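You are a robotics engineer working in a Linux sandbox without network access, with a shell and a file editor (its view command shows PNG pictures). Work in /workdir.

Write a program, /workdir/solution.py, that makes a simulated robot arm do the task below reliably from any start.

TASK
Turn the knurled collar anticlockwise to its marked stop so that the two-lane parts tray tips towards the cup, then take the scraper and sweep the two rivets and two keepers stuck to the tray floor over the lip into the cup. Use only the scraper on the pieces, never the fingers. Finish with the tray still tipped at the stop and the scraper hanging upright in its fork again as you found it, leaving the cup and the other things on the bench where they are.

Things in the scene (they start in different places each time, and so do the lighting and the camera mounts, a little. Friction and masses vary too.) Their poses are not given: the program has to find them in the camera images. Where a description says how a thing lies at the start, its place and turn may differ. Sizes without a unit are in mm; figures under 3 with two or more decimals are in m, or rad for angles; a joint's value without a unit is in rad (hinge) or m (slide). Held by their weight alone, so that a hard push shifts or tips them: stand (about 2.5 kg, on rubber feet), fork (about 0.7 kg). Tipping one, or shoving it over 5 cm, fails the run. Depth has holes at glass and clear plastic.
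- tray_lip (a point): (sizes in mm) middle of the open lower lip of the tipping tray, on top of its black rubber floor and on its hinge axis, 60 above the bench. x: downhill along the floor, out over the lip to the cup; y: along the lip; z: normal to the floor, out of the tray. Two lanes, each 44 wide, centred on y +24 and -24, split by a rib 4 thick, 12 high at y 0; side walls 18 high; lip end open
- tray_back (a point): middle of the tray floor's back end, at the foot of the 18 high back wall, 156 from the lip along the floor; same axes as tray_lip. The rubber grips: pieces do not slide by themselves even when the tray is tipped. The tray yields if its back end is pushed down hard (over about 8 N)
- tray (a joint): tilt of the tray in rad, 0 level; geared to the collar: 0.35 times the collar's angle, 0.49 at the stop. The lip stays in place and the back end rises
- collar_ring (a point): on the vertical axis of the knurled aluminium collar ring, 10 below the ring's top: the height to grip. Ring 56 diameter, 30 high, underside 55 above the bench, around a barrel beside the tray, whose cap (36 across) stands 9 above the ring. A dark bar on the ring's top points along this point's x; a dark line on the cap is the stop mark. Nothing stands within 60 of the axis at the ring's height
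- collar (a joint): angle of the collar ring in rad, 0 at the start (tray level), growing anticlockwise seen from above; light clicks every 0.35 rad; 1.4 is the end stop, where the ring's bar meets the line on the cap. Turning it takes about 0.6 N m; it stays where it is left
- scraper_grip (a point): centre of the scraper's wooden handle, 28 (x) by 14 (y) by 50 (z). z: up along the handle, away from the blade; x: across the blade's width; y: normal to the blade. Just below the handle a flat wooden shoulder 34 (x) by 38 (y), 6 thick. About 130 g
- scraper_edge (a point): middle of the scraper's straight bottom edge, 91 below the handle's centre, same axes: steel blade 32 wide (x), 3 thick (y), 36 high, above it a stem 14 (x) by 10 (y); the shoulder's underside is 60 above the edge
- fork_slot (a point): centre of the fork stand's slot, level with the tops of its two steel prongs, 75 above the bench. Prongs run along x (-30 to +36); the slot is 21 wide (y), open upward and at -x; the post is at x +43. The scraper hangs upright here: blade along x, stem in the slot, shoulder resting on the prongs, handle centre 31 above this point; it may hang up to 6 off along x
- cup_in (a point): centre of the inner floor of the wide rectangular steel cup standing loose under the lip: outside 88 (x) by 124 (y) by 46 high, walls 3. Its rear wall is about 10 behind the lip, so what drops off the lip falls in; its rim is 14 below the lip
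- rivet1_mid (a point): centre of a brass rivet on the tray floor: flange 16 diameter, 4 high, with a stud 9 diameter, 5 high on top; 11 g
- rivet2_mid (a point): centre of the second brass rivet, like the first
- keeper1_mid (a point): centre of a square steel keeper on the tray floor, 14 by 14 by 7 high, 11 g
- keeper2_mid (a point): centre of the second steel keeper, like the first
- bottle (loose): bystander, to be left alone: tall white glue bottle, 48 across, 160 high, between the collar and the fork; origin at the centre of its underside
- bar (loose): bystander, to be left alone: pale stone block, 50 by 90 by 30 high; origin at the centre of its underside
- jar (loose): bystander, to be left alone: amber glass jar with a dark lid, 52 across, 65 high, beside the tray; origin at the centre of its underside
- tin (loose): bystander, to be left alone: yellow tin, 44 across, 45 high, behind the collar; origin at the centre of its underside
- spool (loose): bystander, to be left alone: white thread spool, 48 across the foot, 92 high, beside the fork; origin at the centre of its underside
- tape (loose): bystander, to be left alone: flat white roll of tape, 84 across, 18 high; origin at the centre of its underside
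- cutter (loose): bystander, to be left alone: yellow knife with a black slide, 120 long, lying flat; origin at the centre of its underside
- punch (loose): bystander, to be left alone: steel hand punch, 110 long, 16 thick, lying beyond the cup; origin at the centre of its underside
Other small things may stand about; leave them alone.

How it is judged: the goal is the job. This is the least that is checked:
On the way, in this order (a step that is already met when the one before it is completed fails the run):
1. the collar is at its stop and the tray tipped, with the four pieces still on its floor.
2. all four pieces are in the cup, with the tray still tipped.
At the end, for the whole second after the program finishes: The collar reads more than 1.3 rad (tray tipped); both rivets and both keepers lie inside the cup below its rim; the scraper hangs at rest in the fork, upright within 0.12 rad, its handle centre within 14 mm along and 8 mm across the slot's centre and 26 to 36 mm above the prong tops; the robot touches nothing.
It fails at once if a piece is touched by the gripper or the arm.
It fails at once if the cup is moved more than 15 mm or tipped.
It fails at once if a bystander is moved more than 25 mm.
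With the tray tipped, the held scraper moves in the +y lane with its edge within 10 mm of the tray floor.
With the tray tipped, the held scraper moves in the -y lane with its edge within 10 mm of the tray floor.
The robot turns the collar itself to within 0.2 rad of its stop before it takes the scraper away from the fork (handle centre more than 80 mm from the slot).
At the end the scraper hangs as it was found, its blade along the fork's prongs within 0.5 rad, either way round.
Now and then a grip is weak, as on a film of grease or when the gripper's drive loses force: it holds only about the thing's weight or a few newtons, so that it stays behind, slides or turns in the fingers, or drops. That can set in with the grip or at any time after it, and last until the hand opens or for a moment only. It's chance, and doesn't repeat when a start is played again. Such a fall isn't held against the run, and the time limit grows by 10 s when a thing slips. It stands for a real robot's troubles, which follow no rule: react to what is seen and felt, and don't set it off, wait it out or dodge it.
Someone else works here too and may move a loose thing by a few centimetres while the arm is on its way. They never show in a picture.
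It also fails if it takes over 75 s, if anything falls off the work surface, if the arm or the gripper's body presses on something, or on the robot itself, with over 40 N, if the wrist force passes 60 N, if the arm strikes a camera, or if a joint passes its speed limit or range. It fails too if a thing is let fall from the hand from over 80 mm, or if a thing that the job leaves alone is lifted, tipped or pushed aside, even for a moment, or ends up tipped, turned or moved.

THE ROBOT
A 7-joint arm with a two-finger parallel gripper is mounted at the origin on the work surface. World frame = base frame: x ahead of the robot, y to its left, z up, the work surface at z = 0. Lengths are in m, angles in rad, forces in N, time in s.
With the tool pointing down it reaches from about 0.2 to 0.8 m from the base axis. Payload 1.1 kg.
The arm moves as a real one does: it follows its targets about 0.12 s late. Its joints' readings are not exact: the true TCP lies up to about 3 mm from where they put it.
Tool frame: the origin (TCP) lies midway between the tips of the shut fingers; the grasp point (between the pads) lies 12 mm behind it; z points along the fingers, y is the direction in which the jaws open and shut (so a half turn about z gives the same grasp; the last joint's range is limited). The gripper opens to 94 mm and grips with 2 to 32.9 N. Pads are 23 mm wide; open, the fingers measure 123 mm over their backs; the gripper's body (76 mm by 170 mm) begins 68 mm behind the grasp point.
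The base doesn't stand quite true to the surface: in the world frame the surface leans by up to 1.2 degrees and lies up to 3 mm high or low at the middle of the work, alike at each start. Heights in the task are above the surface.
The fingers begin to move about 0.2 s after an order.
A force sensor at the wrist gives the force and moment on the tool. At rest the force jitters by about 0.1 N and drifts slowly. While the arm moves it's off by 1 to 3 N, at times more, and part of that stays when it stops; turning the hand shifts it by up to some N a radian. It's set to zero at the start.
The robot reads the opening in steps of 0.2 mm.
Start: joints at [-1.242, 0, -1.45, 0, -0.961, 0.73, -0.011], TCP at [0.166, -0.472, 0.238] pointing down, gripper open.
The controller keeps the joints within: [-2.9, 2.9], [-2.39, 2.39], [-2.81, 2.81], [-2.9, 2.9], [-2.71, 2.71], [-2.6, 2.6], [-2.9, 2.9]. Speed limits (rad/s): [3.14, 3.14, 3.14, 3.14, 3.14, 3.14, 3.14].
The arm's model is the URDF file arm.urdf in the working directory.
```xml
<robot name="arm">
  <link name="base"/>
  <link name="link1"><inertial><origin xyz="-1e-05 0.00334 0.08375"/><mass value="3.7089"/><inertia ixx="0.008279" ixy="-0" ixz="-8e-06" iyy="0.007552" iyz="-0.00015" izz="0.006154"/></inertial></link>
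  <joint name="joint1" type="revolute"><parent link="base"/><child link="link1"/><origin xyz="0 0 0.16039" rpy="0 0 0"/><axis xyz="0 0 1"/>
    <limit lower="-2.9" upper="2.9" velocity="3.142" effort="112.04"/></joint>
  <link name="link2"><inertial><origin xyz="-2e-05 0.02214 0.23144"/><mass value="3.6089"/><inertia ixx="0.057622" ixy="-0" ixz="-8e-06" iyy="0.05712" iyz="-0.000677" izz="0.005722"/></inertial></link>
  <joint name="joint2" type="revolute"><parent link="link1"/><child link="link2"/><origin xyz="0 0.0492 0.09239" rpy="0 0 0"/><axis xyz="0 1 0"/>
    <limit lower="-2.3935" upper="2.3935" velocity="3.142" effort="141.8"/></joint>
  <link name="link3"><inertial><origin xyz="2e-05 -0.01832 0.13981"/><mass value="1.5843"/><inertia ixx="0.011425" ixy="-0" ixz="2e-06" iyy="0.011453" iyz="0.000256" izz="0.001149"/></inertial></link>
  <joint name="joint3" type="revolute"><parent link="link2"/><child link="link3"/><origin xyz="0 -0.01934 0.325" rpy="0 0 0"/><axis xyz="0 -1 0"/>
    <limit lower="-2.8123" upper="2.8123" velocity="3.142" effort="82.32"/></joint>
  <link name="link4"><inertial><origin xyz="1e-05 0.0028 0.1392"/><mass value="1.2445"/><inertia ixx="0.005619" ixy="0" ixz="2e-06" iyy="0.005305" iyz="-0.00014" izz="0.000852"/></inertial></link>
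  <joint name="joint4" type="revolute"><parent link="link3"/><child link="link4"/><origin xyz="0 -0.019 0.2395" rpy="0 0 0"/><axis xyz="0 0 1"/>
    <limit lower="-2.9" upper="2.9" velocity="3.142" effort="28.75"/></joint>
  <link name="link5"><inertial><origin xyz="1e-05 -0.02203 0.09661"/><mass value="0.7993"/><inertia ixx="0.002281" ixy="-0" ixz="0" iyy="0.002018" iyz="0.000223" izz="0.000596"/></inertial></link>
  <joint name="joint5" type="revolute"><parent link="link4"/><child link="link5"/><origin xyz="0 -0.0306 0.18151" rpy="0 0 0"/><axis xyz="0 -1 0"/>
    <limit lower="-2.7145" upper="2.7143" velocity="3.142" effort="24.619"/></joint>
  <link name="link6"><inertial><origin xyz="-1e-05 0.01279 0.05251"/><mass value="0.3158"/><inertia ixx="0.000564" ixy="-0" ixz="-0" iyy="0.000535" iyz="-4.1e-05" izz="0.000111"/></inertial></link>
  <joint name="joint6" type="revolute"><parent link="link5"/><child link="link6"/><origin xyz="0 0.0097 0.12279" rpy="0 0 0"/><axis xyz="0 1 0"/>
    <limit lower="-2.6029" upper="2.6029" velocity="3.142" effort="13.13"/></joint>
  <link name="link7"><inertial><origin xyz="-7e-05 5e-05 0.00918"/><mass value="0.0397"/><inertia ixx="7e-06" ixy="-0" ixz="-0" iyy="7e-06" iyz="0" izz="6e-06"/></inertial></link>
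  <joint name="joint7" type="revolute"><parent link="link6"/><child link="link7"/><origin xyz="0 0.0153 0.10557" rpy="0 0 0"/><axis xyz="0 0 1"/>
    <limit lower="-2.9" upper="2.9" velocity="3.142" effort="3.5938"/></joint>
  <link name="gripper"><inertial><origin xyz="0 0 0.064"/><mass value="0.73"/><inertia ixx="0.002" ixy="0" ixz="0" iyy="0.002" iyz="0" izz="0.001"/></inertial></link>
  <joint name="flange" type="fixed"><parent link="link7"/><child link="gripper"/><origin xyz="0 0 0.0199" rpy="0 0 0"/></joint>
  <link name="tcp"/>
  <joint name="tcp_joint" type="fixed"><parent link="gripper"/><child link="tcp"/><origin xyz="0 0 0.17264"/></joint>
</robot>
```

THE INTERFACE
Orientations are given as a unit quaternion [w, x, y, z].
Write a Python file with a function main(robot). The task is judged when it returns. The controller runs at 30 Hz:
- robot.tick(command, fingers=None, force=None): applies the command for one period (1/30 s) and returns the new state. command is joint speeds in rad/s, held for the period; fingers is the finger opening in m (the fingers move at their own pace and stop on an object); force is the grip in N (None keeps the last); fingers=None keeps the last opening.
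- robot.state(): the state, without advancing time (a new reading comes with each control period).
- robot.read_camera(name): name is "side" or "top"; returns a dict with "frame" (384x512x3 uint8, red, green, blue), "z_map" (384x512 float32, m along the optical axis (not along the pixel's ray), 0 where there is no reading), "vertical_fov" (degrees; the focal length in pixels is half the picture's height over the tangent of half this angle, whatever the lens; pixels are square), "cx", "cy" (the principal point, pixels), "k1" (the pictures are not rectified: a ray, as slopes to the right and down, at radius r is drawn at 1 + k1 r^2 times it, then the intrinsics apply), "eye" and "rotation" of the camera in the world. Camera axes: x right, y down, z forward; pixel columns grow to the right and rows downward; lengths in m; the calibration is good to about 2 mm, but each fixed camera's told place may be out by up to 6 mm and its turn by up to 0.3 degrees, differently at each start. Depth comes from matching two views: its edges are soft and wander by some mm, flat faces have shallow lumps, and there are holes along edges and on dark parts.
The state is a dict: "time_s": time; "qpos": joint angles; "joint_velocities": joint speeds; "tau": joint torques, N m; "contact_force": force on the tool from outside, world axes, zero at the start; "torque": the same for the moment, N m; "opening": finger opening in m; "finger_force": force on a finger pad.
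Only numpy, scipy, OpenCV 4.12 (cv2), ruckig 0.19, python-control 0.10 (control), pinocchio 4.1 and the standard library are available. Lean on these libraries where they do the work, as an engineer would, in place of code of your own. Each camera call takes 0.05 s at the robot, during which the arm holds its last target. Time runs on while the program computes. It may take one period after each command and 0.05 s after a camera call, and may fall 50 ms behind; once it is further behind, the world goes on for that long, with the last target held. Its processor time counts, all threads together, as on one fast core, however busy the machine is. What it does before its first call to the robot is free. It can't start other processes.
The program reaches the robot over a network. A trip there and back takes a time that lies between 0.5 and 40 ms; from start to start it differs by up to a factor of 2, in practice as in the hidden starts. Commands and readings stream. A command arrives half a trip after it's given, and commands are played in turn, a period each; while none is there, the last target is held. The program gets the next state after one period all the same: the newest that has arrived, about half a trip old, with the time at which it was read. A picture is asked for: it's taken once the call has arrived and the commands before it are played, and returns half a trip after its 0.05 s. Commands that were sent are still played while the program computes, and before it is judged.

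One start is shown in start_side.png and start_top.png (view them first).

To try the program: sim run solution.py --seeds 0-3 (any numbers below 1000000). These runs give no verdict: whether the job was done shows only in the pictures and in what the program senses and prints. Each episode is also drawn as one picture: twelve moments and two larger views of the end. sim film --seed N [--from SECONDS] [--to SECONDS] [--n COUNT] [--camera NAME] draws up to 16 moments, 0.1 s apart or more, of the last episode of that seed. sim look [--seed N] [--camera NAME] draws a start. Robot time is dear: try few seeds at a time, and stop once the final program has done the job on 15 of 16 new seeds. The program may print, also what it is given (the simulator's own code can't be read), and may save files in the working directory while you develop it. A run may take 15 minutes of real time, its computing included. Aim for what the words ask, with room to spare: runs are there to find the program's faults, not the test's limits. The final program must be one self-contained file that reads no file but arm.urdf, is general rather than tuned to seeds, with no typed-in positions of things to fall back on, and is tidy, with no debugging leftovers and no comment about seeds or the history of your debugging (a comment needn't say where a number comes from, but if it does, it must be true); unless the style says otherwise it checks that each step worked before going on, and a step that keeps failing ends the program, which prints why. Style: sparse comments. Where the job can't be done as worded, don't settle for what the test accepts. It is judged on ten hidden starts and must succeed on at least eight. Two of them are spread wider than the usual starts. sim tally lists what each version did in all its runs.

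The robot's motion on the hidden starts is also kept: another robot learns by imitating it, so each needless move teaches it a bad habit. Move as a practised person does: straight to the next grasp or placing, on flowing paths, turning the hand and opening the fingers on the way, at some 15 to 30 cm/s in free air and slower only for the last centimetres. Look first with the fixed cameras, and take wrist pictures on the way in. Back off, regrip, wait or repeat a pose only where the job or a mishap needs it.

View /workdir/start_side.png

View /workdir/start_top.png

```bash
cd /workdir; ls -la; sim --help; sim run --help; sim look --help; sim film --help; nproc; python -V; python -c "import matplotlib; print(matplotlib.__version__)"
```

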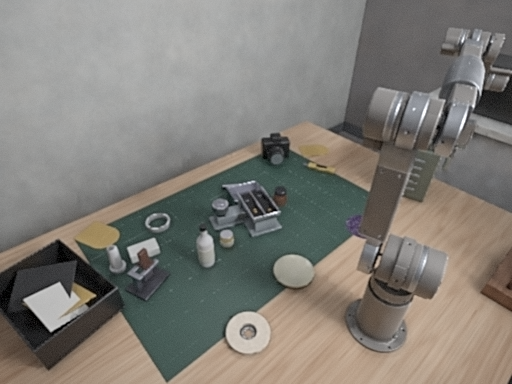

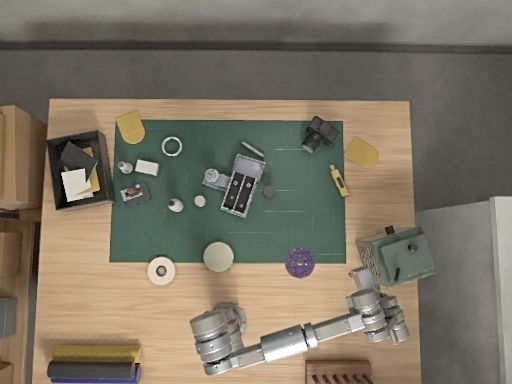

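```text
total 544
drwxr-xr-x  3 agent agent   4096 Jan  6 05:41 .
drwxr-xr-x 23 root  root    4096 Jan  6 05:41 ..
-rw-r--r--  1 agent agent   3451 Jan  1  1970 arm.urdf
drwxr-xr-x  2 agent agent   4096 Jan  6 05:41 pics
-rw-r--r--  1 agent agent 279081 Jan  1  1970 start_side.png
-rw-r--r--  1 agent agent 254519 Jan  1  1970 start_top.png
usage: sim [-h] {run,look,film,tally} ...

positional arguments:
  {run,look,film,tally}

options:
  -h, --help            show this help message and exit
usage: sim run [-h] [--seeds SEEDS] [--film] program

positional arguments:
  program

options:
  -h, --help     show this help message and exit
  --seeds SEEDS
  --film
usage: sim look [-h] [--seed SEED] [--camera CAMERA]

options:
  -h, --help       show this help message and exit
  --seed SEED
  --camera CAMERA
usage: sim film [-h] [--seed SEED] [--from START] [--to STOP] [--n N]
                [--camera CAMERA]

options:
  -h, --help       show this help message and exit
  --seed SEED
  --from START
  --to STOP
  --n N
  --camera CAMERA
4
Python 3.13.15
3.11.2
```

```bash
cd /workdir; mkdir -p data; cat > grab.py <<'E'
import numpy as np, pickle, os, time
def main(robot):
    s=robot.state()
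    out={'state':s}
    for n in ('top','side'):
        out[n]=[robot.read_camera(n) for _ in range(4)]
    out['t']=robot.state()['time_s']
    fn='data/cap_%d.pkl'%time.time_ns()
    pickle.dump(out,open(fn,'wb'))
    print(fn,s,out['t'])
    for n in ('top','side'):
        print({k:v for k,v in out[n][0].items() if k not in('frame','z_map')})
E
time sim run grab.py --seeds 0-1; ls data pics; cat arm.urdf | head -5
```

```text
seed 0: ran (1.82 s)
  peaks (forces smoothed over 0.04 s; joint_speed as a share of its limit): {'wrist_N': 0.02, 'joint_speed': 0.0}
  printed:
    data/cap_1799214116580519267.pkl {'time_s': 0.0, 'qpos': array([-1.24250818e+00,  9.73601323e-04, -1.45150153e+00,  9.48390452e-05,
           -9.61323694e-01,  7.29580546e-01, -1.04810838e-02]), 'joint_velocities': array([-0.00058108, -0.00028255, -0.00079054, -0.00020032,  0.00056446,
            0.00142174,  0.00012742]), 'tau': array([-9.35763789e-02, -2.03725074e+01,  2.05875387e+01, -4.40547305e-01,
            1.36661655e+00, -9.22802699e-03,  5.06164638e-02]), 'contact_force': array([0., 0., 0.]), 'torque': array([-0.00329834, -0.00213349, -0.00496122]), 'finger_force': 0.0, 'opening': 0.093972} 0.5083
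    {'vertical_fov': 51.93552609648889, 'cx': 243.92008198040796, 'cy': 189.3848841044051, 'k1': -0.022208691547210415, 'eye': array([ 0.34333596, -0.09795652,  1.65670964]), 'rotation': array([ 0.05020067, -0.70272017,  0.70818003, -0.04631738])}
    {'vertical_fov': 59.66661534712003, 'cx': 256.0683440449898, 'cy': 194.78576122694972, 'k1': -0.0048393446927300745, 'eye': array([-0.16092766,  0.56602705,  0.81565615]), 'rotation': array([ 0.17857338, -0.36608462,  0.81601277, -0.41014235])}
seed 1: ran (1.8 s)
  peaks (forces smoothed over 0.04 s; joint_speed as a share of its limit): {'wrist_N': 0.02, 'joint_speed': 0.0}
  printed:
    data/cap_1799214116642705492.pkl {'time_s': 0.0, 'qpos': array([-1.24249604e+00,  9.84728206e-04, -1.45151846e+00,  8.27537390e-05,
           -9.61320265e-01,  7.29612660e-01, -1.05050818e-02]), 'joint_velocities': array([-4.85716878e-04, -4.03640298e-05,  4.53636794e-04,  3.63836756e-04,
            6.46321975e-04,  9.26738564e-04,  3.14247606e-04]), 'tau': array([-8.61921031e-02, -2.03175614e+01,  2.06139533e+01, -3.75140209e-01,
            1.41556177e+00,  1.18750960e-02,  4.97561568e-02]), 'contact_force': array([0., 0., 0.]), 'torque': array([ 0.00489579, -0.01120133,  0.00331403]), 'finger_force': 0.0, 'opening': 0.093972} 0.4917
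    {'vertical_fov': 51.93552609648889, 'cx': 243.92008198040796, 'cy': 189.3848841044051, 'k1': -0.022208691547210415, 'eye': array([ 0.32584699, -0.08752797,  1.67785483]), 'rotation': array([ 0.05405268, -0.69790982,  0.71260614, -0.04682602])}
    {'vertical_fov': 59.66661534712003, 'cx': 256.0683440449898, 'cy': 194.78576122694972, 'k1': -0.0048393446927300745, 'eye': array([-0.16134927,  0.58025724,  0.83017228]), 'rotation': array([ 0.184326  , -0.34916655,  0.82529056, -0.40373523])}
2 run
data:
cap_1799214116580519267.pkl
cap_1799214116642705492.pkl

pics:
<robot name="arm">
  <link name="base"/>
  <link name="link1"><inertial><origin xyz="-1e-05 0.00334 0.08375"/><mass value="3.7089"/><inertia ixx="0.008279" ixy="-0" ixz="-8e-06" iyy="0.007552" iyz="-0.00015" izz="0.006154"/></inertial></link>
  <joint name="joint1" type="revolute"><parent link="base"/><child link="link1"/><origin xyz="0 0 0.16039" rpy="0 0 0"/><axis xyz="0 0 1"/>
    <limit lower="-2.9" upper="2.9" velocity="3.142" effort="112.04"/></joint>

real	0m4.615s
user	0m0.024s
sys	0m0.004s
```

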